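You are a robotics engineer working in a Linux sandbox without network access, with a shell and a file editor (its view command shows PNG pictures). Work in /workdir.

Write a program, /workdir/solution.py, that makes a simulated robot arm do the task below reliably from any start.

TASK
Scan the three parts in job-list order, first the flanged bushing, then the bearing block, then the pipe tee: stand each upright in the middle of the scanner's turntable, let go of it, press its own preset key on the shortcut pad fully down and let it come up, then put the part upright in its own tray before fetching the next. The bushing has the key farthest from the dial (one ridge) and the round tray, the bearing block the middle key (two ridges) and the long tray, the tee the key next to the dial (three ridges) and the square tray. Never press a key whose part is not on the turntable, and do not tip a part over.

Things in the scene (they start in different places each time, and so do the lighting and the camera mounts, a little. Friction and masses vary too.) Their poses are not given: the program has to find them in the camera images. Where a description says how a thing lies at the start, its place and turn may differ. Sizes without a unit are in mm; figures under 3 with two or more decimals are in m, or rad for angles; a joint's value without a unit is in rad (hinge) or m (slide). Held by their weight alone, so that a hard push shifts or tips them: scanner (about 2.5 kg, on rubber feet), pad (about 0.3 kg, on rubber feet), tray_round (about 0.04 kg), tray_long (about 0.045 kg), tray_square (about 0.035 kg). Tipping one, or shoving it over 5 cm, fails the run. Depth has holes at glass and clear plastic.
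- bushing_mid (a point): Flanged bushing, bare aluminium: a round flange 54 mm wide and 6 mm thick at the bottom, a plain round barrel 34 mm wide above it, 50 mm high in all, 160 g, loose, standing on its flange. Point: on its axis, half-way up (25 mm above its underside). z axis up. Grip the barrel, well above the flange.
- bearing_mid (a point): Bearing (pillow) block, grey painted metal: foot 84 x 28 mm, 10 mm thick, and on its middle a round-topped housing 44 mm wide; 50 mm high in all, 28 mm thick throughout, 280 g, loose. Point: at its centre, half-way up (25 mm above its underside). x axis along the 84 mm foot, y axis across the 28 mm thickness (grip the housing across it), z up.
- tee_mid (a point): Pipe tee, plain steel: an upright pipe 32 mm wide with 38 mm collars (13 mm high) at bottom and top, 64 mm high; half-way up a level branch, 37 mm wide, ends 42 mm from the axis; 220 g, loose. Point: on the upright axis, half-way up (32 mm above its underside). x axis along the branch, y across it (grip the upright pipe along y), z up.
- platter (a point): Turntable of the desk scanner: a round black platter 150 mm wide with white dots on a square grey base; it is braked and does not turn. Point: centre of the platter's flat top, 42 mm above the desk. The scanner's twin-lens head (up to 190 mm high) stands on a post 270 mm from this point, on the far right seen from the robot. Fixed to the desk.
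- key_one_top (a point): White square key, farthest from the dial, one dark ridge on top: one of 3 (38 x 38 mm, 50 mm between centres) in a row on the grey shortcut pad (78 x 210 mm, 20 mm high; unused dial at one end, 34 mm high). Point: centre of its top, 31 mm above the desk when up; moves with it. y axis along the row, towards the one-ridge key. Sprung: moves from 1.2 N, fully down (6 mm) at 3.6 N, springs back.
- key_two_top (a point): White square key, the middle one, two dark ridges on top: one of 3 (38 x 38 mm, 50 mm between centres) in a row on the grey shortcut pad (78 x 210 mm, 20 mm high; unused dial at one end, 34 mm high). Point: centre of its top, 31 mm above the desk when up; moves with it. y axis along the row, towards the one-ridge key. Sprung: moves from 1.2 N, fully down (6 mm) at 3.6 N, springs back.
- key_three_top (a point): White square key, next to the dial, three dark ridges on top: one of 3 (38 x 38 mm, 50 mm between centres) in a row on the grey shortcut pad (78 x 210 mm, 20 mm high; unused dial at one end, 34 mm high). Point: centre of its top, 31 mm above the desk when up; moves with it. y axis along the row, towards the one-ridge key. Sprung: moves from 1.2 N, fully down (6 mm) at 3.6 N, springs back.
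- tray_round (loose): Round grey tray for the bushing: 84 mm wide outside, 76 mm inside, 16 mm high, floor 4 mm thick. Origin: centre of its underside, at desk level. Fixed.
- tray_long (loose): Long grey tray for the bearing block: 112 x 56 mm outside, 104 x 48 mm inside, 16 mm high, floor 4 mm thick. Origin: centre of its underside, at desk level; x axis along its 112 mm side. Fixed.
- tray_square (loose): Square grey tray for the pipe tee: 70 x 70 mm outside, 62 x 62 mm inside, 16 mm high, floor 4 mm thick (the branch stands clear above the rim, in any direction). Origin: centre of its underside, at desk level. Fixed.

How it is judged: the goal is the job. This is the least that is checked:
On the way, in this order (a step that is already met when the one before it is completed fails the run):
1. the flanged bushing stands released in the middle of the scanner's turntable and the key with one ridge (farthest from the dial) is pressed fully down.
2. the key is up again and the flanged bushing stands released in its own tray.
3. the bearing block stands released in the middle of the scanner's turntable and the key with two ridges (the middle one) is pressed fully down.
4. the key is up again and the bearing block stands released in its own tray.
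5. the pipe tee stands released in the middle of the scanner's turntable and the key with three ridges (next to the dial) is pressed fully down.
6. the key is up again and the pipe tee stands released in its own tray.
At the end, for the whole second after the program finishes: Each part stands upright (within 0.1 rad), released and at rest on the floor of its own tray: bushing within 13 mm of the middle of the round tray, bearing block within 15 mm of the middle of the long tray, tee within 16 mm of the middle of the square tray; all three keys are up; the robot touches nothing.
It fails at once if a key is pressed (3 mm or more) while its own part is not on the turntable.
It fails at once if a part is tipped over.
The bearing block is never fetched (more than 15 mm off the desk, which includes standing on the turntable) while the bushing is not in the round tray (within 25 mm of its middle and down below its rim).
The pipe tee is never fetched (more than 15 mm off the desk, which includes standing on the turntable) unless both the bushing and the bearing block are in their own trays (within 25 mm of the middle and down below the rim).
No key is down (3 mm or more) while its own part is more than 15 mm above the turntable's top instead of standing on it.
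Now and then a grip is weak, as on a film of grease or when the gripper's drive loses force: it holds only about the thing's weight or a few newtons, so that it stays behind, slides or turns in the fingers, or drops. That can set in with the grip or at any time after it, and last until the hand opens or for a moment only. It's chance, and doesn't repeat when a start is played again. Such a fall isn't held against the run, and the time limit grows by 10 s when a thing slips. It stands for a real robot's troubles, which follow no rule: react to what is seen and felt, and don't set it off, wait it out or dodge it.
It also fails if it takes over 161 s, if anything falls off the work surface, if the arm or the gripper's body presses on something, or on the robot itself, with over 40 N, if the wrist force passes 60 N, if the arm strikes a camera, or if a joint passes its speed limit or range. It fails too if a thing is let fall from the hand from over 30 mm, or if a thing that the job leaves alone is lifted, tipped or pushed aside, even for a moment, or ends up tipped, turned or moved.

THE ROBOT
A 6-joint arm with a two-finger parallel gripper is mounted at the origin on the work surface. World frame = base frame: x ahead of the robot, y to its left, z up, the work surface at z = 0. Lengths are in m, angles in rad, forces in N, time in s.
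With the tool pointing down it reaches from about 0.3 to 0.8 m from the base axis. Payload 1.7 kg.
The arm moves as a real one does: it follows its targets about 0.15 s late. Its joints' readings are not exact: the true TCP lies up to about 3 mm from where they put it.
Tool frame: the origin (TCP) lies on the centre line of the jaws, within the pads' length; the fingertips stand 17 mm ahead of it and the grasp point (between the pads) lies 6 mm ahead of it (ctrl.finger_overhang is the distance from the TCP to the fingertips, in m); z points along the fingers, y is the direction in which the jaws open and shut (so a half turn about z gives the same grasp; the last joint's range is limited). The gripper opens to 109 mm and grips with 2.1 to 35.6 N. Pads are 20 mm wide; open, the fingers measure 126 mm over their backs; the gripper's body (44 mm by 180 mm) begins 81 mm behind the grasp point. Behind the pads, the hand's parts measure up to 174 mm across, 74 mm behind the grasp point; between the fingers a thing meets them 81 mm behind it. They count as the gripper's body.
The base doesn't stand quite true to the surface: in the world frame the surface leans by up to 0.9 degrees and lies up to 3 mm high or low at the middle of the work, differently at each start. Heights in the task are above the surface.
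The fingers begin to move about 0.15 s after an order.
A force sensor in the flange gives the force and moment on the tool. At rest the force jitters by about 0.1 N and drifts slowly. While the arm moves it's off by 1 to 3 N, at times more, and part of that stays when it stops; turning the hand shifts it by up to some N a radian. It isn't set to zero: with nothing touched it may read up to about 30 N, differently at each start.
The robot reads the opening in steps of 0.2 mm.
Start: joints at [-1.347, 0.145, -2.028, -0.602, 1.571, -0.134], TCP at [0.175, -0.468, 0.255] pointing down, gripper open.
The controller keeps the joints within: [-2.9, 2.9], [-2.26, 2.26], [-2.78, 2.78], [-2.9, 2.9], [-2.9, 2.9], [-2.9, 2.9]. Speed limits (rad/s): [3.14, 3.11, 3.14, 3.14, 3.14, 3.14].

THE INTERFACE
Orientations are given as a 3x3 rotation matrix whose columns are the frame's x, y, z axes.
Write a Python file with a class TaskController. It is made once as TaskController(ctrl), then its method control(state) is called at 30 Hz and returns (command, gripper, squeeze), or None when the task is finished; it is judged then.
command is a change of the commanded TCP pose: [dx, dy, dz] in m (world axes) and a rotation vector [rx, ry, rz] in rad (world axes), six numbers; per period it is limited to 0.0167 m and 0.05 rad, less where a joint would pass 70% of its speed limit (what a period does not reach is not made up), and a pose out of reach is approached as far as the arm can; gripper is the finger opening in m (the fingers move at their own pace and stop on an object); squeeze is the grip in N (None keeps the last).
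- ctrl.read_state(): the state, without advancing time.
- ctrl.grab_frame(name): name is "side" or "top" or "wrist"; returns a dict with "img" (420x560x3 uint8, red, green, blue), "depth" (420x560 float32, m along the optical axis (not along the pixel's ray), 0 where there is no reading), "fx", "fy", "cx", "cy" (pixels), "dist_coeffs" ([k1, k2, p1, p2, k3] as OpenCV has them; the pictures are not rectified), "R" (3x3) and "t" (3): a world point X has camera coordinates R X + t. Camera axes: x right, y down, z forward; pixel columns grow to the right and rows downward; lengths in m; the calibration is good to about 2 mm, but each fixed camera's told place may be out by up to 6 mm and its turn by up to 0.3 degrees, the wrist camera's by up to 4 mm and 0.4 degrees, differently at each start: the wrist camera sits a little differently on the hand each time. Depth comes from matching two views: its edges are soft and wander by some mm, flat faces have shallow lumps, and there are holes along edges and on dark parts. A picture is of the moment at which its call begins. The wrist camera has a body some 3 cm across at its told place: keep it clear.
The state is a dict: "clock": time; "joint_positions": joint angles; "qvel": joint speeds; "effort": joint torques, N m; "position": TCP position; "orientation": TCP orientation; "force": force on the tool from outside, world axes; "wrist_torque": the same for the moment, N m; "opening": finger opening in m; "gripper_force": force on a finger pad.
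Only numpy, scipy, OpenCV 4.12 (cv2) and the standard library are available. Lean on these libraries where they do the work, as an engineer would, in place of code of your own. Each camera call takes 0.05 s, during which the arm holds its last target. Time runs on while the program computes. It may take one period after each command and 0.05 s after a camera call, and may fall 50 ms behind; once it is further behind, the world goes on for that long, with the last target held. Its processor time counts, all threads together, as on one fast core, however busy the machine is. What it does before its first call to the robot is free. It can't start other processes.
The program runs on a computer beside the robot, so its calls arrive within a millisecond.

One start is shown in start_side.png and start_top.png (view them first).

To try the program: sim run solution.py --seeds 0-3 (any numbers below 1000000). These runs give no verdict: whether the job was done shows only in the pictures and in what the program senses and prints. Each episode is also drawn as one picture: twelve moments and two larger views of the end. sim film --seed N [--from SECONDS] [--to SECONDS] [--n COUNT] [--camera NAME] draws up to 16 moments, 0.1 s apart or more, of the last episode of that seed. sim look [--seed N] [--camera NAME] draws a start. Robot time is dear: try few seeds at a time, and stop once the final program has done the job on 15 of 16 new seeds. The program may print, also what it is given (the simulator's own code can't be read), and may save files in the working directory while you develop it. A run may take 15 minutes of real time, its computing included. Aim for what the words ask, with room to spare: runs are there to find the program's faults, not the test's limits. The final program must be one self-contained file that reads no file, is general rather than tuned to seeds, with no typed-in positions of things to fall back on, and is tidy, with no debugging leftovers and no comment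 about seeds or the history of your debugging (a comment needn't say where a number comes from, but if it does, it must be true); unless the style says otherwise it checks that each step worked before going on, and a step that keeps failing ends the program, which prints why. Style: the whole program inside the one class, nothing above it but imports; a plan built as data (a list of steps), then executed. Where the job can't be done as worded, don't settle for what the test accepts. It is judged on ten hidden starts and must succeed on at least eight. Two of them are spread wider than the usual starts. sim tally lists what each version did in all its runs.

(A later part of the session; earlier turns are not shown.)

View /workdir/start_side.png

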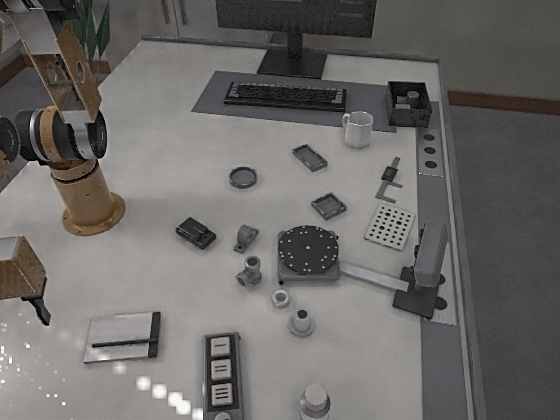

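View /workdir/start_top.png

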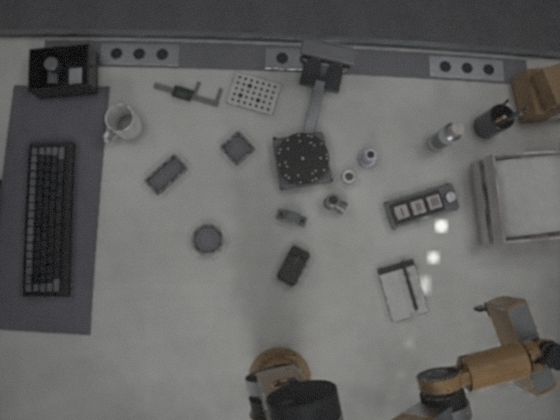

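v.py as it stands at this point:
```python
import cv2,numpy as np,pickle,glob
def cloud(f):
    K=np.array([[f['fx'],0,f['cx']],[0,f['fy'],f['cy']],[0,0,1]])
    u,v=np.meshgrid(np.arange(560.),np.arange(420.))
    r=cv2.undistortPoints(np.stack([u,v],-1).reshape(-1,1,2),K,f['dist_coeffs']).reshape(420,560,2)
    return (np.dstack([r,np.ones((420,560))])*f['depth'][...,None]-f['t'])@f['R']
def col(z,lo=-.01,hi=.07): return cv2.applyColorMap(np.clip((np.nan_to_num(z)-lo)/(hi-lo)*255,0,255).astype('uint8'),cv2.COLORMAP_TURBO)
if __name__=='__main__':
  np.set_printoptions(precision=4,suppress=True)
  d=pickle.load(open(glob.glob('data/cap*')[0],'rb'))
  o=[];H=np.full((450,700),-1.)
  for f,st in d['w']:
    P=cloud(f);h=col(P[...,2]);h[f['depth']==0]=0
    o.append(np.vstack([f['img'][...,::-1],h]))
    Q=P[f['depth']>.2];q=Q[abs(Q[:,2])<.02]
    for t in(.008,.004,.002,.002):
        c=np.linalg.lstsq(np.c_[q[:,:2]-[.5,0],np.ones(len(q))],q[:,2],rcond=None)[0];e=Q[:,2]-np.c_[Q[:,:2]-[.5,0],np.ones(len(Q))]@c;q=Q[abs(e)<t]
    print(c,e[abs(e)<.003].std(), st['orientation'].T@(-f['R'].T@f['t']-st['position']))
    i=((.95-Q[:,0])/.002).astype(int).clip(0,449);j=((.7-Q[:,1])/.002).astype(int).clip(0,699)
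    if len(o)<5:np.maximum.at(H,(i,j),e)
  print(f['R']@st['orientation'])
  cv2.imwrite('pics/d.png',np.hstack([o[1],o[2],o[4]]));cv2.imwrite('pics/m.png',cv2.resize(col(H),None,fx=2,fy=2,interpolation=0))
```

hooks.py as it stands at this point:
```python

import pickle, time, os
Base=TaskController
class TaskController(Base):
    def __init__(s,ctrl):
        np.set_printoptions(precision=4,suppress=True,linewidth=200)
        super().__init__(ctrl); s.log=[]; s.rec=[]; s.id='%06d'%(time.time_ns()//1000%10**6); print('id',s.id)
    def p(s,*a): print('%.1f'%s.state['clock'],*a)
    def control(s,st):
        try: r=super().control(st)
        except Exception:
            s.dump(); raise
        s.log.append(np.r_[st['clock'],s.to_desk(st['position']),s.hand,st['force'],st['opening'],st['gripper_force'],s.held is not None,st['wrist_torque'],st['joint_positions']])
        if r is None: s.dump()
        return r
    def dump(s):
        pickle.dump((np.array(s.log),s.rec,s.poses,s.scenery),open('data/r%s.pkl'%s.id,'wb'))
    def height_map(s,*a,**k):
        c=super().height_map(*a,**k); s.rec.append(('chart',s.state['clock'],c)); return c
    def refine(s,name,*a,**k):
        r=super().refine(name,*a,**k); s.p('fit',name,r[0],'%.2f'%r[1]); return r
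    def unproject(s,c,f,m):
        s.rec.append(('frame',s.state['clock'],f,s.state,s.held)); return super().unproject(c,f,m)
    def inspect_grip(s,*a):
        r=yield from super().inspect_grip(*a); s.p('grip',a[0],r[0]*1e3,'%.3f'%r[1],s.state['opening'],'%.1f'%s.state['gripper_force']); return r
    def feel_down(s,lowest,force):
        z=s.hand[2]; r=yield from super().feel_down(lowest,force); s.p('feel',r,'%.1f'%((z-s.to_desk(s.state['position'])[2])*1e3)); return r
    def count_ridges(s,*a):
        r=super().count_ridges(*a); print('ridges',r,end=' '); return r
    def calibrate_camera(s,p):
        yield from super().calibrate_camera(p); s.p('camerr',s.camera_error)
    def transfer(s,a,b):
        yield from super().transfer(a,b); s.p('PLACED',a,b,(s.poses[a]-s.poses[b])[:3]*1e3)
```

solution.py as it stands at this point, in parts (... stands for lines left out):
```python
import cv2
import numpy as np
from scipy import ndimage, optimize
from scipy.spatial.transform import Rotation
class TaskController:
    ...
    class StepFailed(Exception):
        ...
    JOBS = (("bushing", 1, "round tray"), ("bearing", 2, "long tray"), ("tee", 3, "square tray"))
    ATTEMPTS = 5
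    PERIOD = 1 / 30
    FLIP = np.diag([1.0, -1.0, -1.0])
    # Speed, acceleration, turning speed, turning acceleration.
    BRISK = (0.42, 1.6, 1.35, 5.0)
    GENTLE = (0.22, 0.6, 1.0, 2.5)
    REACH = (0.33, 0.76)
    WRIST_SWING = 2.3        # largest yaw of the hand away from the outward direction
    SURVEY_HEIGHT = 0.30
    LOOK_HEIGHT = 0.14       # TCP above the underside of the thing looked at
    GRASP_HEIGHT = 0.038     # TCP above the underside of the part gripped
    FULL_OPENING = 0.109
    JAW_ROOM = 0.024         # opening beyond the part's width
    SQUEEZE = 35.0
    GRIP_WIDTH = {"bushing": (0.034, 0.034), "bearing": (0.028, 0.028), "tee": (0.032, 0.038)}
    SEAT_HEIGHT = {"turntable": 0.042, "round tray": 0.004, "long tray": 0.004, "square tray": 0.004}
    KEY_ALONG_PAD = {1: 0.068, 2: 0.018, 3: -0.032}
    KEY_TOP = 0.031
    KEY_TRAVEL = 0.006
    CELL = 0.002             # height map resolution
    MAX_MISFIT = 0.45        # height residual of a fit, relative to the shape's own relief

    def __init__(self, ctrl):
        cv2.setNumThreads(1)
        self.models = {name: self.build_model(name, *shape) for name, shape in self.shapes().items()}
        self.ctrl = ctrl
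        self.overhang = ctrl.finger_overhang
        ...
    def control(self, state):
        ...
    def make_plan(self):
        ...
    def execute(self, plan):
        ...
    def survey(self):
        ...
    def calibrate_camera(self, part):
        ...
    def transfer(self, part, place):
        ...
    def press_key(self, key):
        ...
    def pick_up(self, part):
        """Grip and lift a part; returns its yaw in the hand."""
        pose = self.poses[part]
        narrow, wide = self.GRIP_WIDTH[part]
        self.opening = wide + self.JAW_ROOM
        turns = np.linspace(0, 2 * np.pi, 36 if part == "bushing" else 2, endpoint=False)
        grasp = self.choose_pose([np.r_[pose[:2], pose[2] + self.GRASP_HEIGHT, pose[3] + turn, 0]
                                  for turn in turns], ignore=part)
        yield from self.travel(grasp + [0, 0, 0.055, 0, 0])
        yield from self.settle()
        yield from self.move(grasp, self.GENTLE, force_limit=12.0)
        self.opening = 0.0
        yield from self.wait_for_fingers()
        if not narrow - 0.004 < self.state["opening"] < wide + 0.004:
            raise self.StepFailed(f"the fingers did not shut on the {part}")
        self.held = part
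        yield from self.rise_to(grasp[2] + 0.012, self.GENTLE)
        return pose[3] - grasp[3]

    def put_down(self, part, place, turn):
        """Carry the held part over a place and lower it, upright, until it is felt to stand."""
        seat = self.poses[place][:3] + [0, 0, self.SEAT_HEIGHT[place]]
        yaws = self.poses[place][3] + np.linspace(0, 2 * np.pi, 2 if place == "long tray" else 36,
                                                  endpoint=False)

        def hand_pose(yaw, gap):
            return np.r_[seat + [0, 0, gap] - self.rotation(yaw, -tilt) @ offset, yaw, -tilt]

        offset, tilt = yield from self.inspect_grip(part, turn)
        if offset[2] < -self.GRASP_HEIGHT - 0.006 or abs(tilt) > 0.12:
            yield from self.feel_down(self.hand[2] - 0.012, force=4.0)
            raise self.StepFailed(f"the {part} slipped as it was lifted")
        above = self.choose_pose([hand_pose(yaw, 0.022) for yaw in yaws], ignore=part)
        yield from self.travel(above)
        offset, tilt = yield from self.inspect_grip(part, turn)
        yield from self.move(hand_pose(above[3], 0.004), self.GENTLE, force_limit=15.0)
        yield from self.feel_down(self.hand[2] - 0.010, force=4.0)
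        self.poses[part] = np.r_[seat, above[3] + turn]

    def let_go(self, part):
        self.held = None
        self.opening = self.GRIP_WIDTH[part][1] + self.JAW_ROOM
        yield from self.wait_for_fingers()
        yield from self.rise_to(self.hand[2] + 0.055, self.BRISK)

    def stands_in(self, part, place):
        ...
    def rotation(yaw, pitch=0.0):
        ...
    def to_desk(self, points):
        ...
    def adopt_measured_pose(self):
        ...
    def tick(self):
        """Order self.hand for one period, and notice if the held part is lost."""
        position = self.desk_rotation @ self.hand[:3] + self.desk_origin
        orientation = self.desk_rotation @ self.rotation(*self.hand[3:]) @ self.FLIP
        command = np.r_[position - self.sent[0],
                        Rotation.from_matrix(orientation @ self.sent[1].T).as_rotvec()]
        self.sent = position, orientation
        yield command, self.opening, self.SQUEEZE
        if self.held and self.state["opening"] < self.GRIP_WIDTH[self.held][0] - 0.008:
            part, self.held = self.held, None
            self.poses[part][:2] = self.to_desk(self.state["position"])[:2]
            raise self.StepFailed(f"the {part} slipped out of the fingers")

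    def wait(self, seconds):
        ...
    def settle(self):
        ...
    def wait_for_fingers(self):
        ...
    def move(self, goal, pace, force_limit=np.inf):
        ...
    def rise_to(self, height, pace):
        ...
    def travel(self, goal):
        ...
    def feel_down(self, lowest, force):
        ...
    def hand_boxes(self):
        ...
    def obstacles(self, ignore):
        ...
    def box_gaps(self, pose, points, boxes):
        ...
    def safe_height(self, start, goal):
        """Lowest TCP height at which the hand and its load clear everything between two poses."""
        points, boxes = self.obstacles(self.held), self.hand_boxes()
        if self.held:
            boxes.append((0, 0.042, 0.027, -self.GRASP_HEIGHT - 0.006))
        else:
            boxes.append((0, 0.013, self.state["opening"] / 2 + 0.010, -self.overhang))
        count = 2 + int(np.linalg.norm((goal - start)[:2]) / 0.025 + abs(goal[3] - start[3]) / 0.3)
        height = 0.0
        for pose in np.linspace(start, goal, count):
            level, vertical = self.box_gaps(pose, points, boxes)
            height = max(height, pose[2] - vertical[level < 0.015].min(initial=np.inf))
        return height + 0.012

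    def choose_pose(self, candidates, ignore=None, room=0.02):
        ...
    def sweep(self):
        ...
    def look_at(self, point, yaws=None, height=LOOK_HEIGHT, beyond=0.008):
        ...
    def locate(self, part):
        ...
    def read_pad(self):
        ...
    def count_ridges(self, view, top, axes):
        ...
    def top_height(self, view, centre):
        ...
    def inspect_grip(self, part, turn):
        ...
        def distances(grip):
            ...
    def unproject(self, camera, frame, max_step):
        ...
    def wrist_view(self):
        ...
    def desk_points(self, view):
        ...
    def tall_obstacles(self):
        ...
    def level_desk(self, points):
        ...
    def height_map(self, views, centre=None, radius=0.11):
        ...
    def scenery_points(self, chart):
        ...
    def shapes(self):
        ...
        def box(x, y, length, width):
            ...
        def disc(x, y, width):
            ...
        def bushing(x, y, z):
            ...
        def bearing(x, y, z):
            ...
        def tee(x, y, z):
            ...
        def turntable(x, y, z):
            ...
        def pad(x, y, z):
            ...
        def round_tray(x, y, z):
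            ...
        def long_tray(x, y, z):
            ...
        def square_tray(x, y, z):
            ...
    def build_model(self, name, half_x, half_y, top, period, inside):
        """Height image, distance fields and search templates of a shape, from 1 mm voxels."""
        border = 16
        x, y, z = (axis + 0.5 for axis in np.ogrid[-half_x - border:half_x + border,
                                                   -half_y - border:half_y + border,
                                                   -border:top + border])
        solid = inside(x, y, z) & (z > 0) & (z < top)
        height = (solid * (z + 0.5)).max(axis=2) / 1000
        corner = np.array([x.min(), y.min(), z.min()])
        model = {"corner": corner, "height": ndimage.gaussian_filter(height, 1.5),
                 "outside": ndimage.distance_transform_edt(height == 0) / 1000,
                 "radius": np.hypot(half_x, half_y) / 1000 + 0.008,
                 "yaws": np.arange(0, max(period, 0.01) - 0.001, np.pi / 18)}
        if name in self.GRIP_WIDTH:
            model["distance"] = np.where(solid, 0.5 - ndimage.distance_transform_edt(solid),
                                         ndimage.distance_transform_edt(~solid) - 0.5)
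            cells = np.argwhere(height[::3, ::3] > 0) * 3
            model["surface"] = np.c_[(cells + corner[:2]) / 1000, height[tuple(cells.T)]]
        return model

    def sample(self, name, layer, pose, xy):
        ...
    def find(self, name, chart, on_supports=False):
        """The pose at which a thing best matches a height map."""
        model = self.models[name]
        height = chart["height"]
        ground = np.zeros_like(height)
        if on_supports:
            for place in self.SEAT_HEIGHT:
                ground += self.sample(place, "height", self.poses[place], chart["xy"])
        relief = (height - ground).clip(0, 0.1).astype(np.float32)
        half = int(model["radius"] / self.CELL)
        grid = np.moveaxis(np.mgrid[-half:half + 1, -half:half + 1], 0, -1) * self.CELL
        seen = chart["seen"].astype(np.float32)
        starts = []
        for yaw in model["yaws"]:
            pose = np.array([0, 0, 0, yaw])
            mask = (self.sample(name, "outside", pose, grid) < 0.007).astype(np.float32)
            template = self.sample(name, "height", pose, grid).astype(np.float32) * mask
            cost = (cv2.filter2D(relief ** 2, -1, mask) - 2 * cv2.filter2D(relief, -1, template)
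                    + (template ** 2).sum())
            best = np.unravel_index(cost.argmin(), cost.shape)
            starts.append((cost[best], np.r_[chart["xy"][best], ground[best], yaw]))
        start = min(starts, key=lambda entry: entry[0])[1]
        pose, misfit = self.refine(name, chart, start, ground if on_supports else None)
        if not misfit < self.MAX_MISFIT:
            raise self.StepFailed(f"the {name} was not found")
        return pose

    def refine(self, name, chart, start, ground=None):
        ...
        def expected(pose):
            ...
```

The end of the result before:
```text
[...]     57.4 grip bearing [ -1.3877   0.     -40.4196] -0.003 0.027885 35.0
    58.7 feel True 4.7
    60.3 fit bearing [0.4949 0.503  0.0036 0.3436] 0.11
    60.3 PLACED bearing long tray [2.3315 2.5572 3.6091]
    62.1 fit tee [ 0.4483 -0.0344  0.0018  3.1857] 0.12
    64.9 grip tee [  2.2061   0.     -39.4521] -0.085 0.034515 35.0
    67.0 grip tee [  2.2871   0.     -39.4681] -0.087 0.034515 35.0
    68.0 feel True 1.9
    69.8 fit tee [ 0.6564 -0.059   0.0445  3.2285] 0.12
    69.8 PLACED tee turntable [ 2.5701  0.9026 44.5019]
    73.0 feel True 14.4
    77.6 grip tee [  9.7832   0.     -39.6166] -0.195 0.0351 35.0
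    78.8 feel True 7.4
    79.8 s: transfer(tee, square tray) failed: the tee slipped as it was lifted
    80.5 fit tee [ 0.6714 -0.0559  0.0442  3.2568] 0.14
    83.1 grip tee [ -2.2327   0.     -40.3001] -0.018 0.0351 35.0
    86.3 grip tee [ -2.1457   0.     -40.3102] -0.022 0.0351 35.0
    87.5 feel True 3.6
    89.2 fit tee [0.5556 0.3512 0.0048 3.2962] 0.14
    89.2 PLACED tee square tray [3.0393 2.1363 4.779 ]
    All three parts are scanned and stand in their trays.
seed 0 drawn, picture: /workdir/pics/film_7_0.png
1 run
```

```bash
cd /workdir; sim film --seed 0 --from 76 --to 79.5 --n 12 --camera wrist; python3 - <<'E'
s=open('hooks.py').read()
s=s.replace("""        pickle.dump((np.array(s.log),s.rec,s.poses,s.scenery),open('data/r%s.pkl'%s.id,'wb'))""","""        pickle.dump((np.array(s.log),s.poses,s.scenery,s.camera_error),open('data/r%s.pkl'%s.id,'wb'))
        pickle.dump([r for r in s.rec if r[0]=='chart'][1:],open('data/c%s.pkl'%s.id,'wb'))
        pickle.dump([r for r in s.rec if r[0]=='frame' and r[4]][:20],open('data/f%s.pkl'%s.id,'wb'))""")
open('hooks.py','w').write(s)
E
ls -la data; rm data/r*; df -h . | tail -1; cat solution.py hooks.py > dev.py; sim run dev.py --seeds 1
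```

```text
picture: /workdir/pics/part_0_0.png
total 76808
drwxr-xr-x 2 agent agent     4096 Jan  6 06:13 .
drwxr-xr-x 4 agent agent     4096 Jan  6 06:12 ..
-rw-r--r-- 1 agent agent 11530572 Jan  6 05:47 cap_428298.pkl
-rw-r--r-- 1 agent agent 67108864 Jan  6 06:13 r517260.pkl
/dev/vda        252G  1.7G   80G   3% /
seed 1: ran (85.73 s, 2.97 s of it while the program computed)
  peaks (forces smoothed over 0.04 s; joint_speed as a share of its limit): {'wrist_N': 17.34, 'joint_speed': 0.5}
  printed:
    id 706166
    9.0 fit bushing [ 0.4429 -0.0359  0.     -0.0759] 0.13
    9.0 fit bearing [ 0.678  -0.2244  0.      2.0129] 0.11
    9.0 fit tee [0.4758 0.0439 0.     4.5131] 0.20
    9.0 fit turntable [0.6316 0.0525 0.     1.3969] 0.16
    9.0 fit pad [ 0.423  -0.3892  0.      0.1563] 0.17
    9.0 fit round tray [ 0.5744  0.4161  0.     -0.0682] 0.31
    9.0 fit long tray [0.3628 0.2068 0.     0.3996] 0.43
    9.0 fit square tray [0.6646 0.237  0.     0.2294] 0.31
    13.3 fit bushing [ 0.4429 -0.0411  0.0006 -0.0478] 0.08
    15.7 fit bushing [ 0.4475 -0.0362  0.0004 -0.067 ] 0.08
    15.7 fit bushing [ 0.4455 -0.0383  0.0001 -0.1019] 0.11
    15.7 fit bearing [ 0.6802 -0.2273  0.0001  2.0115] 0.10
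    15.7 fit tee [0.4787 0.0427 0.0001 4.503 ] 0.18
    15.7 fit turntable [0.6346 0.0507 0.0001 1.3954] 0.14
    15.7 fit pad [ 0.4236 -0.3926  0.0001  0.1573] 0.16
    15.7 fit round tray [ 0.578   0.416   0.0001 -0.156 ] 0.30
    15.7 fit long tray [0.3666 0.2063 0.0001 0.395 ] 0.35
    15.7 fit square tray [0.6679 0.2354 0.0001 0.2303] 0.29
    15.7 camerr [ 0.0028 -0.0023  0.    ]
    18.3 grip bushing [ -2.8544   0.     -39.47  ] 0.016 0.03276 35.0
    20.9 grip bushing [ -3.0292   0.     -39.5147] 0.017 0.03276 35.0
    22.0 feel True 2.0
    23.6 fit bushing [ 0.637   0.0488  0.0443 -0.1012] 0.09
    23.6 PLACED bushing turntable [ 2.4138 -1.9548 44.2641]
    25.5 fit pad [ 0.4232 -0.3936  0.0009  0.1588] 0.14
    ridges 1 ridges 2 ridges 3 27.7 feel True 13.7
    32.4 grip bushing [ -3.382    0.     -40.4557] 0.019 0.03276 35.0
    35.3 grip bushing [ -3.2473   0.     -40.4579] 0.017 0.03276 35.0
    36.5 feel True 2.9
    38.1 fit bushing [0.5808 0.4177 0.0051 0.0593] 0.07
    38.1 PLACED bushing round tray [2.7805 1.7266 5.0989]
    40.2 fit bearing [ 0.6801 -0.2275  0.0017  1.985 ] 0.08
    43.4 grip bearing [  1.8618   0.     -37.7515] -0.009 0.027885 35.0
    45.9 grip bearing [  1.9131   0.     -37.7954] -0.009 0.027885 35.0
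    46.9 feel True 2.6
    48.6 fit bearing [0.6368 0.0524 0.0438 2.2597] 0.10
    48.6 PLACED bearing turntable [ 2.1989  1.692  43.7163]
    52.1 feel True 13.8
    56.7 grip bearing [ -1.1387   0.     -40.4599] -0.003 0.027885 35.0
    59.3 grip bearing [ -1.2372   0.     -40.4264] -0.005 0.027885 35.0
    60.5 feel True 3.4
    62.1 fit bearing [0.3694 0.2067 0.0048 0.3842] 0.09
    62.1 PLACED bearing long tray [2.7446 0.4017 4.765 ]
    63.2 fit tee [0.4806 0.043  0.0017 4.5077] 0.14
    66.3 grip tee [ -0.6915   0.     -39.462 ] -0.019 0.03354 35.0
    68.2 grip tee [ -0.5353   0.     -39.5288] -0.022 0.03354 35.0
    69.2 feel True 2.1
    71.0 fit tee [0.6367 0.0523 0.0445 4.1675] 0.13
    71.0 PLACED tee turntable [ 2.0852  1.5504 44.435 ]
    74.4 feel True 13.9
    79.4 grip tee [  2.802    0.     -39.9062] -0.089 0.034515 35.0
    81.5 grip tee [  2.9638   0.     -39.9785] -0.094 0.034515 35.0
    82.5 feel True 2.6
    84.3 fit tee [0.6705 0.2366 0.006  4.0451] 0.15
    84.3 PLACED tee square tray [2.5423 1.1957 5.961 ]
    All three parts are scanned and stand in their trays.
seed 1 drawn, picture: /workdir/pics/film_8_1.png
1 run
```

```bash
cd /workdir; python3 -c "import matplotlib" ; cat > g.py <<'E'
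import sys;from v import *
i=sys.argv[1];F=pickle.load(open(f'data/f{i}.pkl','rb'));L,poses,sc,ce=pickle.load(open(f'data/r{i}.pkl','rb'))
o=[]
for k in map(int,sys.argv[2:]):
    _,t,f,st,h=F[k]
    P=(cloud(f)[f['depth']>0]-st['position'])@st['orientation']@np.diag([1,-1,-1])+ce
    a=np.full((420,560,3),255,'uint8');b=a.copy()
    for im in(a,b):
      for g in range(-70,71,10): cv2.line(im,(280+4*g,0),(280+4*g,420),(200,200,200) if g else(0,0,255));cv2.line(im,(0,210+4*g),(560,210+4*g),(200,200,200) if g else(0,0,255))
    q=P[(abs(P[:,1])<.004)&(abs(P[:,0])<.069)&(abs(P[:,2])<.05)]*4000;a[(210-q[:,2]).astype(int),(280+q[:,0]).astype(int)]=0
    q=P[(abs(P[:,1])<.069)&(abs(P[:,0])<.02)&(abs(P[:,2])<.05)]*4000;b[(210-q[:,2]).astype(int),(280-q[:,1]).astype(int)]=0
    o.append(np.vstack([f['img'][...,::-1],a,b]))
cv2.imwrite('pics/d.png',np.hstack(o))
C=pickle.load(open(f'data/c{i}.pkl','rb'));C=[c[2] for c in C if c[2]['height'].shape==(110,110)][:10]
im=[cv2.resize(col(c['height'])*c['seen'][...,None].astype('uint8'),None,fx=3,fy=3,interpolation=0) for c in C]
cv2.imwrite('pics/m.png',np.vstack([np.hstack(im[:5]),np.hstack(im[5:])]))
E
python3 g.py 706166 0 4 10; python3 -c "
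import pickle,numpy as np
np.set_printoptions(precision=3,suppress=True,linewidth=200)
L=pickle.load(open('data/r706166.pkl','rb'))[0]
for a,b in((21.5,22.8),(26.6,28.4),(78,79.4)):
  for l in L[(L[:,0]>a)&(L[:,0]<b)][::2]: print('%.2f %.1f %.1f'%(l[0],l[3]*1e3,l[6]*1e3),l[9:14])
  print()
"
```

View /workdir/pics/d.png

View /workdir/pics/m.png

View /workdir/pics/part_0_0.png

```text
21.51 86.0 85.1 [  3.95  -12.507  -8.253   0.033  34.99 ]
21.57 86.1 84.2 [  3.939 -12.403  -8.242   0.033  34.99 ]
21.64 86.3 83.3 [  4.073 -12.349  -8.161   0.033  34.99 ]
21.71 86.6 82.4 [  3.711 -12.459  -7.995   0.033  34.99 ]
21.77 86.3 81.5 [  4.282 -12.531  -8.245   0.033  34.99 ]
21.84 85.4 80.6 [  3.92  -12.252  -8.015   0.033  34.99 ]
21.91 84.2 79.7 [  3.594 -12.76   -8.351   0.033  34.99 ]
21.98 83.6 79.6 [  2.597 -13.479  -2.956   0.033  34.996]
22.04 83.4 79.6 [  1.962 -12.664   1.508   0.033  35.014]
22.11 83.5 79.6 [  1.685 -12.367   2.134   0.033  35.021]
22.18 83.0 79.6 [  4.13  -12.347  -6.617   0.036   0.   ]
22.24 82.1 79.6 [  4.377 -12.612  -5.922   0.045   0.   ]
22.31 81.5 79.6 [  4.26  -12.677  -6.295   0.054   0.   ]
22.38 81.4 79.6 [  4.105 -12.746  -6.012   0.057   0.   ]
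22.44 81.3 79.6 [  4.316 -12.544  -5.988   0.058   0.   ]
22.51 81.4 79.6 [  4.148 -12.484  -6.079   0.058   0.   ]
22.57 81.3 84.1 [  4.073 -12.318  -5.985   0.058   0.   ]
22.64 81.3 94.8 [  4.126 -12.529  -5.962   0.058   0.   ]
22.71 81.1 111.6 [  4.47  -12.657  -7.31    0.058   0.   ]
22.77 84.9 125.4 [  4.874 -12.494  -7.541   0.058   0.   ]

26.61 56.4 52.8 [ 4.578 -5.413 -6.574  0.     0.   ]
26.68 55.0 51.9 [ 4.563 -5.744 -6.179  0.     0.   ]
26.74 53.6 51.0 [ 4.617 -5.791 -6.274  0.     0.   ]
26.81 52.5 50.2 [ 4.759 -5.706 -6.052  0.     0.   ]
26.88 51.5 49.3 [ 4.531 -5.346 -6.093  0.     0.   ]
26.94 50.6 48.4 [ 4.524 -5.362 -6.488  0.     0.   ]
27.01 49.7 47.5 [ 4.643 -5.242 -6.398  0.     0.   ]
27.07 48.8 46.7 [ 4.314 -4.76  -4.986  0.     0.561]
27.14 47.9 45.9 [ 4.111 -5.279 -4.927  0.     0.732]
27.21 47.1 45.2 [ 4.153 -5.458 -4.7    0.     0.895]
27.27 46.4 44.6 [ 4.369 -5.266 -4.416  0.     1.045]
27.34 45.7 43.9 [ 4.348 -5.514 -3.921  0.     1.184]
27.41 45.0 43.3 [ 4.194 -5.557 -3.669  0.     1.315]
27.48 44.4 42.8 [ 4.438 -6.166 -3.441  0.     1.441]
27.54 43.8 42.3 [ 4.989 -6.526 -3.148  0.     1.56 ]
27.61 43.2 41.8 [ 5.142 -6.896 -2.796  0.     1.672]
27.68 42.8 41.6 [ 1.366 -3.306  4.944  0.     5.565]
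27.74 42.7 41.6 [-0.52  -0.455  9.289  0.     7.496]
27.81 42.7 41.6 [-0.751  0.206  9.767  0.     7.851]
27.88 42.7 41.6 [-0.56   0.242  9.368  0.     7.809]
27.94 42.7 42.2 [-0.355  0.493  9.472  0.     7.768]
28.01 42.7 45.2 [-0.453  0.418  9.458  0.     7.769]
28.07 42.7 50.6 [-0.318  0.3    9.444  0.     7.77 ]
28.14 43.1 54.8 [ 5.068 -5.448 -3.526  0.     1.653]
28.21 45.4 56.6 [ 6.283 -6.734 -4.845  0.     1.167]
28.27 49.4 60.5 [ 4.931 -6.181 -6.705  0.     0.   ]
28.34 53.5 63.1 [ 5.195 -5.548 -6.974  0.     0.   ]

78.02 128.2 102.3 [-0.57  -1.814 -5.707  0.062  0.   ]
78.08 120.6 94.0 [-0.206 -1.193 -5.302  0.062  0.   ]
78.15 110.3 88.0 [ 0.115 -1.409 -6.426  0.062  0.   ]
78.22 100.2 84.1 [-0.123 -1.422 -7.166  0.062  0.   ]
78.28 92.1 82.5 [ 0.286 -1.061 -6.465  0.062  0.   ]
78.35 86.5 82.5 [ 0.159 -1.499 -6.621  0.062  0.   ]
78.42 83.7 82.5 [-0.454 -1.476 -6.009  0.062  0.   ]
78.48 83.2 82.5 [-0.272 -1.888 -5.767  0.061  0.   ]
78.55 83.5 82.5 [-0.384 -1.315 -5.821  0.055  0.   ]
78.62 83.5 82.5 [-0.091 -1.22  -6.06   0.045  0.   ]
78.68 83.5 82.5 [ 0.612 -1.775 -6.639  0.035 32.896]
78.75 83.5 82.5 [ 0.405 -1.266 -6.078  0.034 35.006]
78.82 83.5 82.5 [ 0.266 -1.493 -5.957  0.033 35.001]
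78.88 83.5 83.0 [ 0.36  -1.507 -5.62   0.033 35.   ]
78.95 83.5 85.4 [ 0.403 -1.502 -5.288  0.033 35.   ]
79.02 83.5 89.7 [ 0.554 -1.548 -5.395  0.033 35.   ]
79.08 83.6 93.0 [-0.043 -1.397 -9.285  0.033 35.003]
79.15 85.0 94.5 [-0.056 -1.706 -9.396  0.034 35.005]
79.22 88.3 94.5 [-0.647 -1.995 -9.665  0.034 34.997]
79.28 91.9 94.5 [-0.199 -1.024 -8.635  0.035 35.   ]
79.35 93.9 94.5 [-0.058 -1.332 -8.465  0.035 35.001]

Traceback (most recent call last):
  File "<string>", line 1, in <module>
    import matplotlib
ModuleNotFoundError: No module named 'matplotlib'
```

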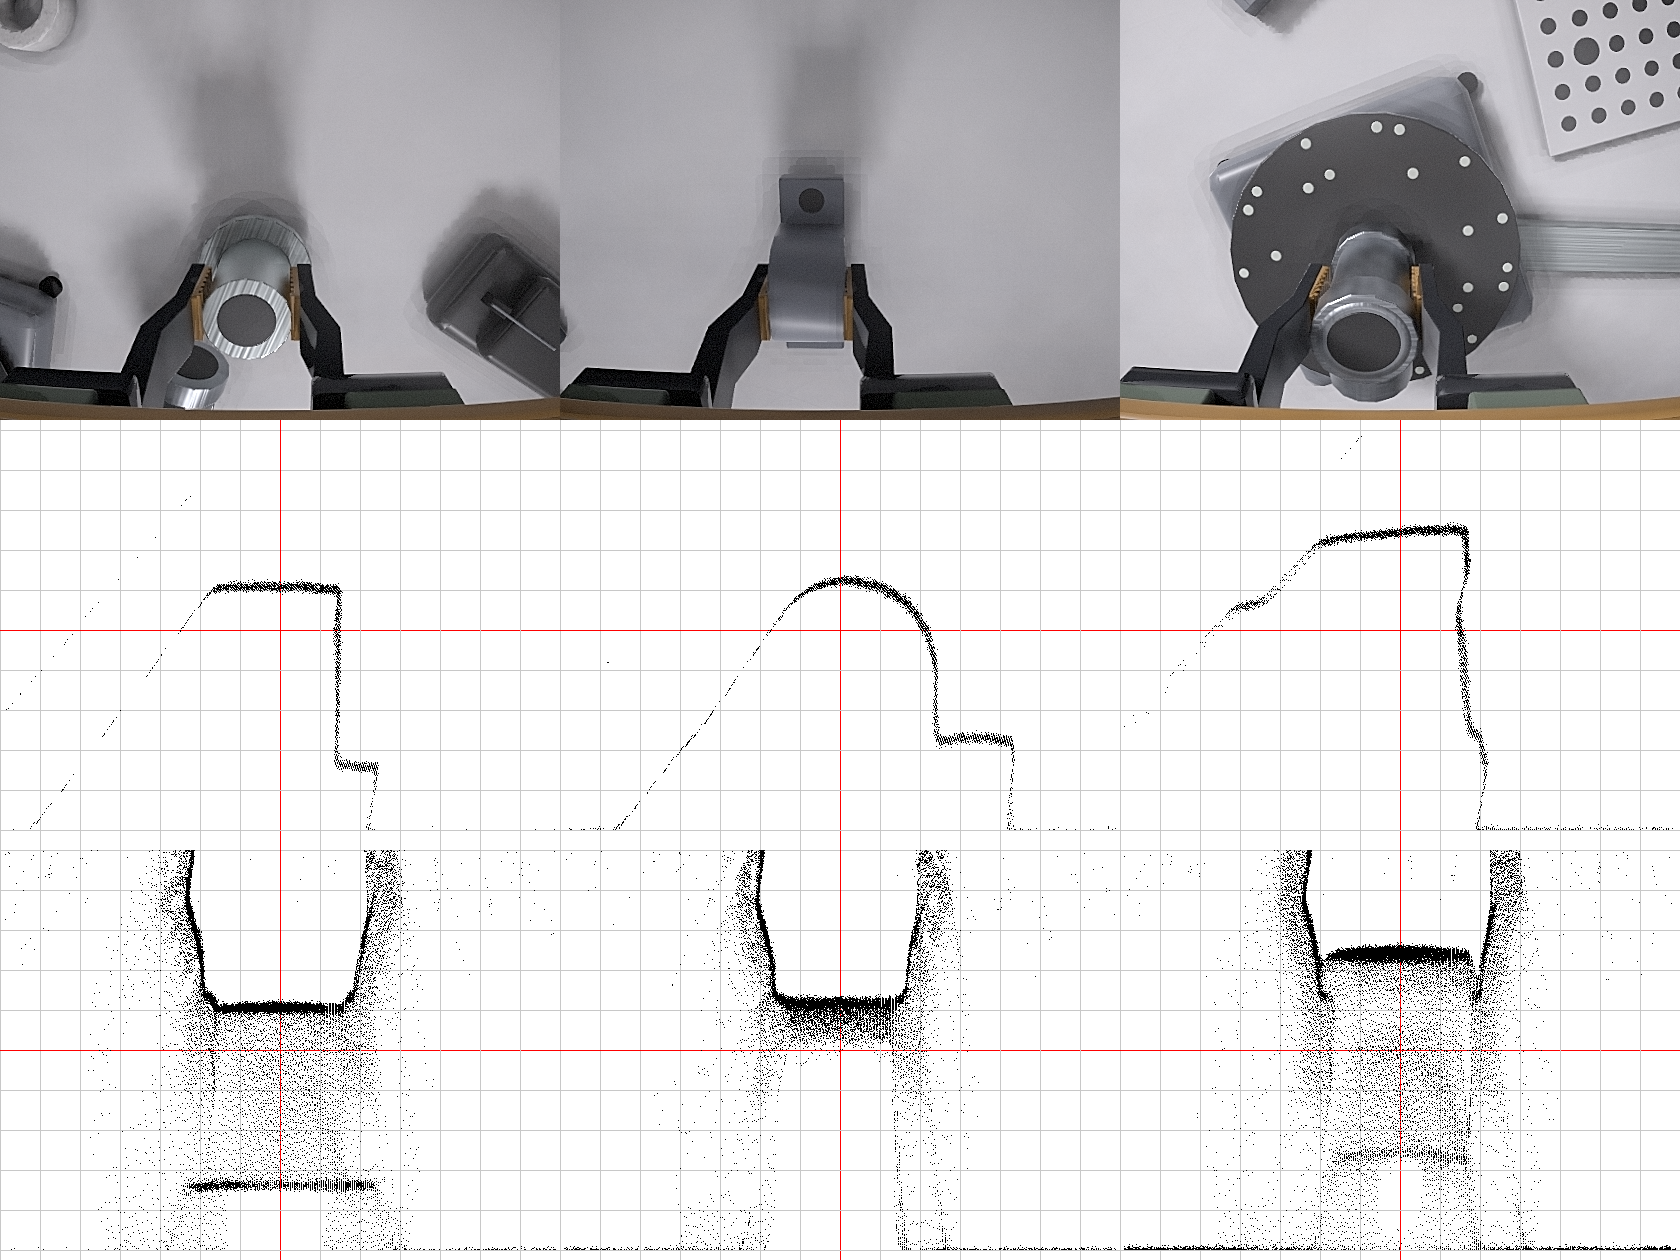

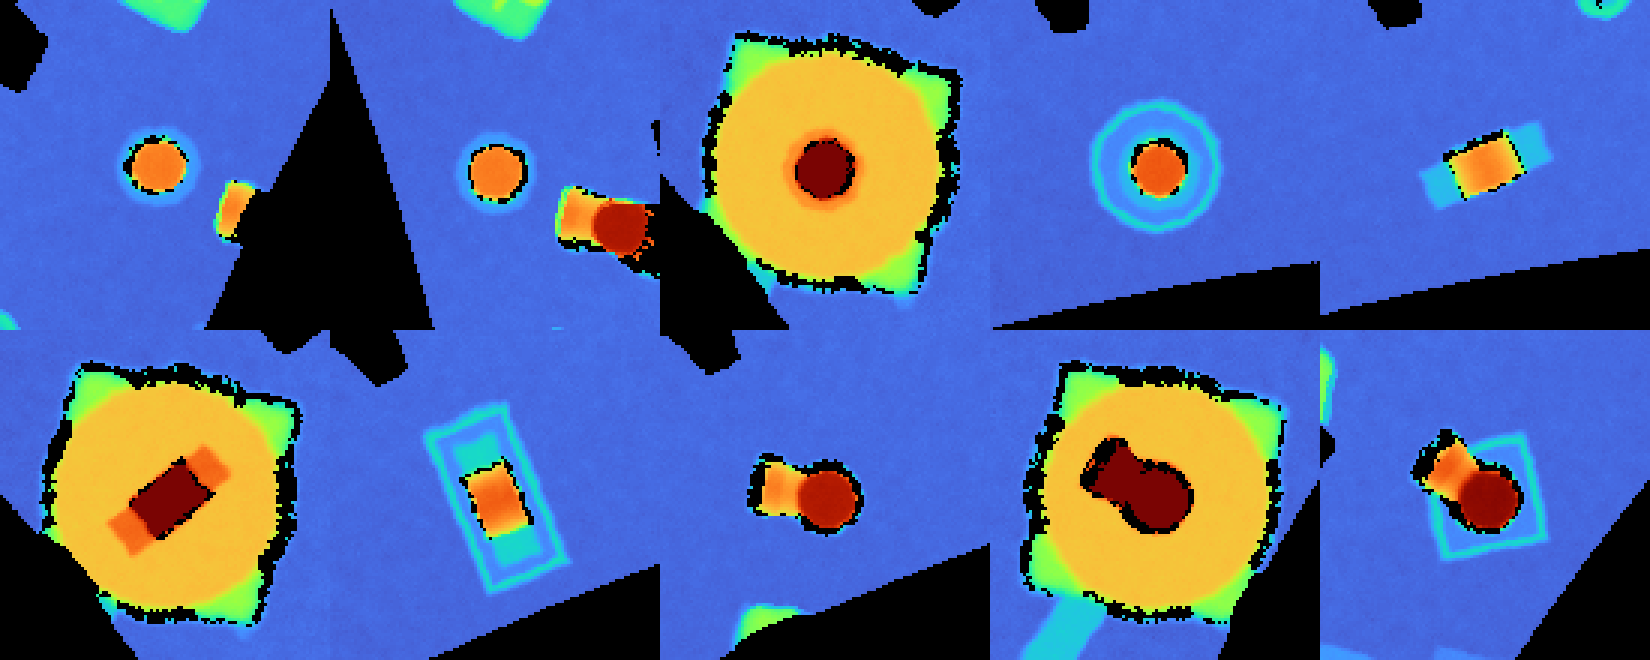

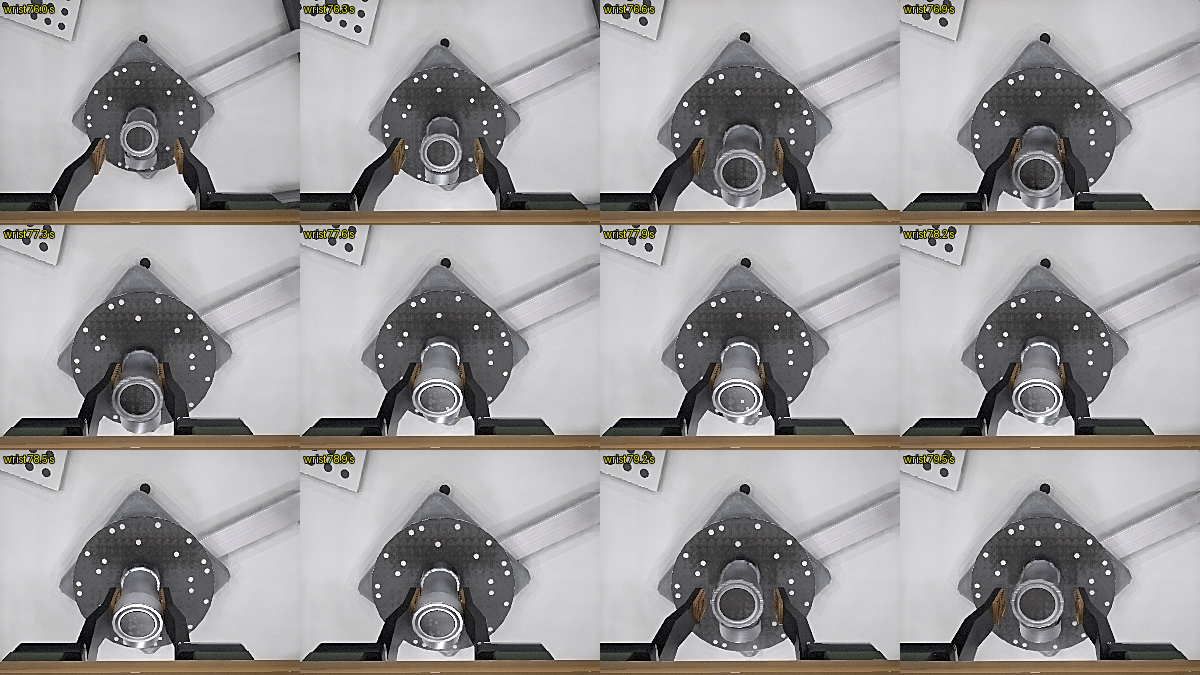

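```bash
cd /workdir; python3 - <<'E'
s=open('solution.py').read()
def r(a,b):
    global s
    assert a in s,a
    s=s.replace(a,b)
r('''    GRASP_HEIGHT = 0.038     # TCP above the underside of the part gripped
''','')
r('''    GRIP_WIDTH = {"bushing": (0.034, 0.034), "bearing": (0.028, 0.028), "tee": (0.032, 0.038)}
''','''    # The tee's upright is gripped at its top collar, where the pads lie flat against it.
    GRIP_WIDTH = {"bushing": 0.034, "bearing": 0.028, "tee": 0.038}
    GRIP_HEIGHT = {"bushing": 0.037, "bearing": 0.037, "tee": 0.053}   # TCP above the underside
''')
r('''        narrow, wide = self.GRIP_WIDTH[part]
        self.opening = wide + self.JAW_ROOM''','''        self.opening = self.GRIP_WIDTH[part] + self.JAW_ROOM''')
r('if not narrow - 0.004 < self.state["opening"] < wide + 0.004:','if abs(self.state["opening"] - self.GRIP_WIDTH[part]) > 0.004:')
r('self.GRIP_WIDTH[part][1]','self.GRIP_WIDTH[part]');r('self.GRIP_WIDTH[self.held][0]','self.GRIP_WIDTH[self.held]')
r('0.027, -self.GRASP_HEIGHT','0.027, -self.GRIP_HEIGHT[self.held]')
r('self.GRASP_HEIGHT','self.GRIP_HEIGHT[part]')
r('''        seen = chart["seen"].astype(np.float32)
''','''        trust = np.where(chart["seen"], 1, 0.3).astype(np.float32)
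''')
r('+ (template ** 2).sum())','+ cv2.filter2D(trust, -1, template ** 2))')
r('gaussian_filter(height, 1.5)','gaussian_filter(height, 2.0)')
r('MAX_MISFIT = 0.45','MAX_MISFIT = 0.55')
open('solution.py','w').write(s)
E
cat > go.sh <<'E'
cat solution.py hooks.py > dev.py; sim run dev.py --seeds $1 > log_$1.txt
python3 - log_$1.txt <<'P'
import sys,re
for l in open(sys.argv[1]):
    w=l.replace('[',' ').replace(']',' ').split()
    if 'ridges' in w[:1]:
        while w[0]=='ridges': print('r'+w[1],end='');w=w[2:]
    if len(w)>1 and w[1]=='fit': print(w[-1][1:],end=' ')
    elif len(w)>1 and w[1]=='grip': print('G(%.0f %.0f %s %.1f %s)'%(float(w[3]),float(w[5]),w[6],float(w[7])*1e3,w[8]),end=' ')
    elif len(w)>1 and w[1]=='feel': print('F'+w[2][0]+w[3],end=' ')
    elif 'drawn' in l or 'printed' in l: pass
    else: print(' '.join(w).replace('(forces smoothed over 0.04 s; joint_speed as a share of its limit)',''))
P
E
bash go.sh 2-7
```

```text
seed 2: ran (91.02 s, 4.44 s of it while the program computed)
peaks : {'wrist_N': 15.4, 'joint_speed': 0.46}
id 505858
.09 .10 .17 .15 .27 .28 .34 .25 .10 .08 .08 .11 .14 .13 .28 .26 .29 .25 17.1 camerr 0.0043 0.0023 0.
G(-4 -39 0.022 33.0 21.1) G(-4 -39 0.020 33.0 21.1) FT3.0 .09 24.8 PLACED bushing turntable 2.3483 -2.0686 44.0684
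.29 r1r3r3FT1.9 28.2 s: press_key(1) failed: the key's stop was not felt where it should be
.29 r1r3r2.12 r1r2r3FT12.9 G(-2 -41 0.015 32.8 35.0) G(-2 -41 0.013 32.8 35.0) FT3.2 .10 42.2 PLACED bushing round tray 2.4532 2.3204 5.8121
.10 G(-1 -38 -0.014 27.9 35.0) G(-1 -38 -0.015 27.9 35.0) FT3.1 .11 52.5 PLACED bearing turntable 2.4235 1.0836 43.5948
FT13.1 G(-3 -41 -0.005 27.9 35.0) G(-3 -41 -0.006 27.9 35.0) FT3.8 .12 66.5 PLACED bearing long tray 2.6332 1.6868 5.0921
.16 G(0 -58 0.028 37.2 35.0) G(-0 -58 0.031 37.2 35.0) FT2.8 .16 76.2 PLACED tee turntable 1.6214 -1.1268 44.294
FT13.3 G(-3 -57 0.023 37.0 35.0) G(-3 -57 0.024 37.0 35.0) FT3.2 .18 89.5 PLACED tee square tray 2.7547 1.1816 5.9688
All three parts are scanned and stand in their trays.
seed 3: ran (89.95 s, 4.45 s of it while the program computed)
peaks : {'wrist_N': 18.88, 'joint_speed': 0.49}
id 528419
.09 .09 .16 .13 .28 .29 .28 .33 .08 .09 .09 .09 .16 .13 .28 .28 .28 .32 16.8 camerr 0.0011 0.0005 0.
G(-2 -39 0.010 32.8 35.0) G(-2 -39 0.005 32.8 35.0) FT4.4 .08 24.4 PLACED bushing turntable 1.3909 -1.7549 42.8348
.28 r1r3r2.11 r1r2r3FT16.6 G(-1 -39 0.007 32.8 35.0) G(-1 -44 -0.000 32.8 35.0) FT5.3 .08 38.3 PLACED bushing round tray 2.6666 2.519 3.6338
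.08 G(5 -52 -0.254 27.9 13.8) FF9.9 44.6 s: transfer(bearing, turntable) failed: the bearing slipped as it was lifted
.08 G(-1 -39 -0.012 27.9 35.0) G(-1 -39 -0.012 27.9 35.0) FT4.6 .08 52.5 PLACED bearing turntable 2.3436 -0.6251 42.416
FT16.5 G(-1 -40 -0.011 27.9 35.0) G(-1 -40 -0.010 27.9 35.0) FT5.3 .08 65.5 PLACED bearing long tray 1.6591 1.594 3.4155
.14 G(-2 -54 -0.008 37.0 35.0) G(-2 -54 -0.007 37.0 35.0) FT4.3 .15 74.9 PLACED tee turntable 3.7196 -1.6821 43.2974
FT16.5 G(-2 -56 -0.007 37.2 35.0) G(-2 -56 -0.006 37.2 35.0) FT5.4 .15 88.5 PLACED tee square tray 1.9132 1.7951 4.0881
All three parts are scanned and stand in their trays.
seed 4: ran (85.26 s, 4.16 s of it while the program computed)
peaks : {'wrist_N': 13.95, 'joint_speed': 0.47}
id 544396
.08 .10 .21 .13 .28 .26 .31 .23 .09 .09 .08 .11 .20 .13 .29 .25 .31 .23 16.4 camerr 0.0006 0.0005 0.
G(-3 -39 0.009 32.8 35.0) G(-3 -39 0.009 32.8 35.0) FT4.5 .07 24.6 PLACED bushing turntable 0.3762 -2.7832 42.5919
.28 r1r3r2.10 r1r2r3FT12.1 G(-2 -40 0.008 32.8 35.0) G(-2 -40 0.003 32.8 35.0) FT5.2 .08 38.2 PLACED bushing round tray 3.2509 1.5165 4.2226
.09 G(-2 -39 -0.009 27.9 34.9) G(-2 -39 -0.009 27.9 34.9) FT4.7 .09 46.7 PLACED bearing turntable 2.1503 -1.0494 42.4124
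FT11.9 G(-2 -41 -0.009 27.9 35.0) G(-2 -41 -0.008 27.9 35.0) FT6.1 .10 60.7 PLACED bearing long tray 2.1768 1.2553 3.3096
.14 G(2 -58 -0.071 37.2 24.9) G(7 -61 -0.169 37.2 35.0) FT4.6 .17 69.5 PLACED tee turntable 3.6956 -0.5539 43.5025
FT11.9 G(-2 -57 -0.009 37.0 35.0) G(11 -57 -0.233 37.0 35.0) FT4.0 .13 83.8 PLACED tee square tray 6.4217 1.7452 3.8115
All three parts are scanned and stand in their trays.
seed 5: ran (85.38 s, 3.35 s of it while the program computed)
peaks : {'wrist_N': 16.72, 'joint_speed': 0.66}
id 657223
.09 .10 .16 .13 .12 .25 .30 .30 .09 .08 .09 .10 .17 .14 .13 .25 .29 .30 15.8 camerr -0.0015 0.002 0.
G(-1 -38 0.014 32.8 35.0) G(-1 -38 0.015 32.8 35.0) FT3.5 .09 23.6 PLACED bushing turntable 0.3012 -1.6044 43.5841
.12 r1r2r3FT12.5 G(-3 -41 0.012 32.8 35.0) G(-3 -41 0.013 32.8 35.0) FT4.2 .09 37.6 PLACED bushing round tray 2.1975 1.2406 4.9274
.08 G(0 -37 -0.012 27.9 35.0) G(0 -37 -0.010 27.9 35.0) FT3.9 .09 46.5 PLACED bearing turntable 1.9278 0.5582 43.0043
FT12.5 G(-1 -41 -0.007 27.9 35.0) G(-1 -41 -0.009 27.9 35.0) FT4.5 .09 60.7 PLACED bearing long tray 2.0357 1.92 4.3624
.12 G(1 -54 0.019 37.0 35.0) G(1 -54 0.019 37.0 35.0) FT3.6 .16 70.7 PLACED tee turntable 2.0728 1.9175 43.9044
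FT12.7 G(-2 -57 0.025 37.0 35.0) G(-2 -57 0.026 37.0 35.0) FT4.0 .16 83.9 PLACED tee square tray 1.7368 -0.5278 5.2747
All three parts are scanned and stand in their trays.
seed 6: ran (89.23 s, 4.53 s of it while the program computed)
peaks : {'wrist_N': 18.49, 'joint_speed': 0.47}
id 267125
.08 .10 .15 .14 .29 .26 .34 .25 .08 .09 .07 .10 .15 .14 .29 .26 .35 .28 16.9 camerr 0.0012 0.0018 0.
G(-4 -39 0.015 32.8 35.0) G(-4 -39 0.014 32.8 35.0) FT2.6 .08 24.1 PLACED bushing turntable 2.3919 -1.4773 44.0075
.29 r1r3r2.12 r1r2r3FT16.6 G(-2 -41 0.013 32.8 35.0) G(-2 -41 0.012 32.8 35.0) FT3.3 .09 37.3 PLACED bushing round tray 2.5009 1.1552 5.4835
.11 G(0 -38 -0.005 27.9 34.9) G(0 -38 -0.003 27.9 34.9) FT3.3 .11 46.2 PLACED bearing turntable 1.0557 -0.3723 43.6643
FT16.5 G(-3 -41 -0.004 27.9 34.9) G(-3 -41 -0.002 27.9 34.9) FT4.5 .10 60.4 PLACED bearing long tray 2.5916 1.617 4.1562
.18 G(-3 -52 0.115 37.8 4.8) 66.4 s: transfer(tee, turntable) failed: the tee slipped out of the fingers
.19 G(-3 -55 -0.009 37.2 35.0) G(-3 -55 -0.009 37.2 35.0) FT2.7 .17 74.1 PLACED tee turntable 2.8527 -2.0627 44.6924
FT16.7 G(-2 -57 -0.005 37.2 35.0) G(-2 -57 -0.010 37.2 35.0) FT3.8 .19 87.7 PLACED tee square tray 3.5533 2.8692 5.8702
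All three parts are scanned and stand in their trays.
seed 7: ran (84.86 s, 4.56 s of it while the program computed)
peaks : {'wrist_N': 22.93, 'joint_speed': 0.63}
id 971098
.10 .10 .22 .15 .14 .24 .37 .25 .09 .09 .09 .10 .21 .14 .13 .23 .37 .23 16.8 camerr 0.0017 -0.0005 0.
G(-3 -39 0.016 32.8 35.0) G(-3 -39 0.014 32.8 35.0) FT2.9 .09 24.3 PLACED bushing turntable 1.311 -1.6546 43.9176
.11 r1r2r3FT14.6 G(-3 -41 0.015 32.8 35.0) G(-3 -41 0.016 32.8 35.0) FT3.2 .09 37.7 PLACED bushing round tray 1.6631 0.8188 5.6203
.09 G(-1 -38 -0.008 27.9 35.0) G(-1 -38 -0.007 27.9 35.0) FT3.4 .12 46.8 PLACED bearing turntable 1.9487 0.5146 43.7485
FT14.5 G(-2 -41 -0.002 27.9 35.0) G(-2 -41 -0.002 27.9 35.0) FT4.3 .11 60.4 PLACED bearing long tray 2.3328 1.0174 4.7577
.15 G(1 -52 -0.008 37.0 35.0) G(1 -52 -0.010 37.0 35.0) FT3.0 .17 70.1 PLACED tee turntable 1.9406 0.9143 44.2782
FT14.9 G(-1 -56 -0.006 37.2 35.0) G(-1 -56 -0.001 37.2 35.0) FT3.8 .17 83.4 PLACED tee square tray 2.5262 0.2853 5.6893
All three parts are scanned and stand in their trays.
6 run
```

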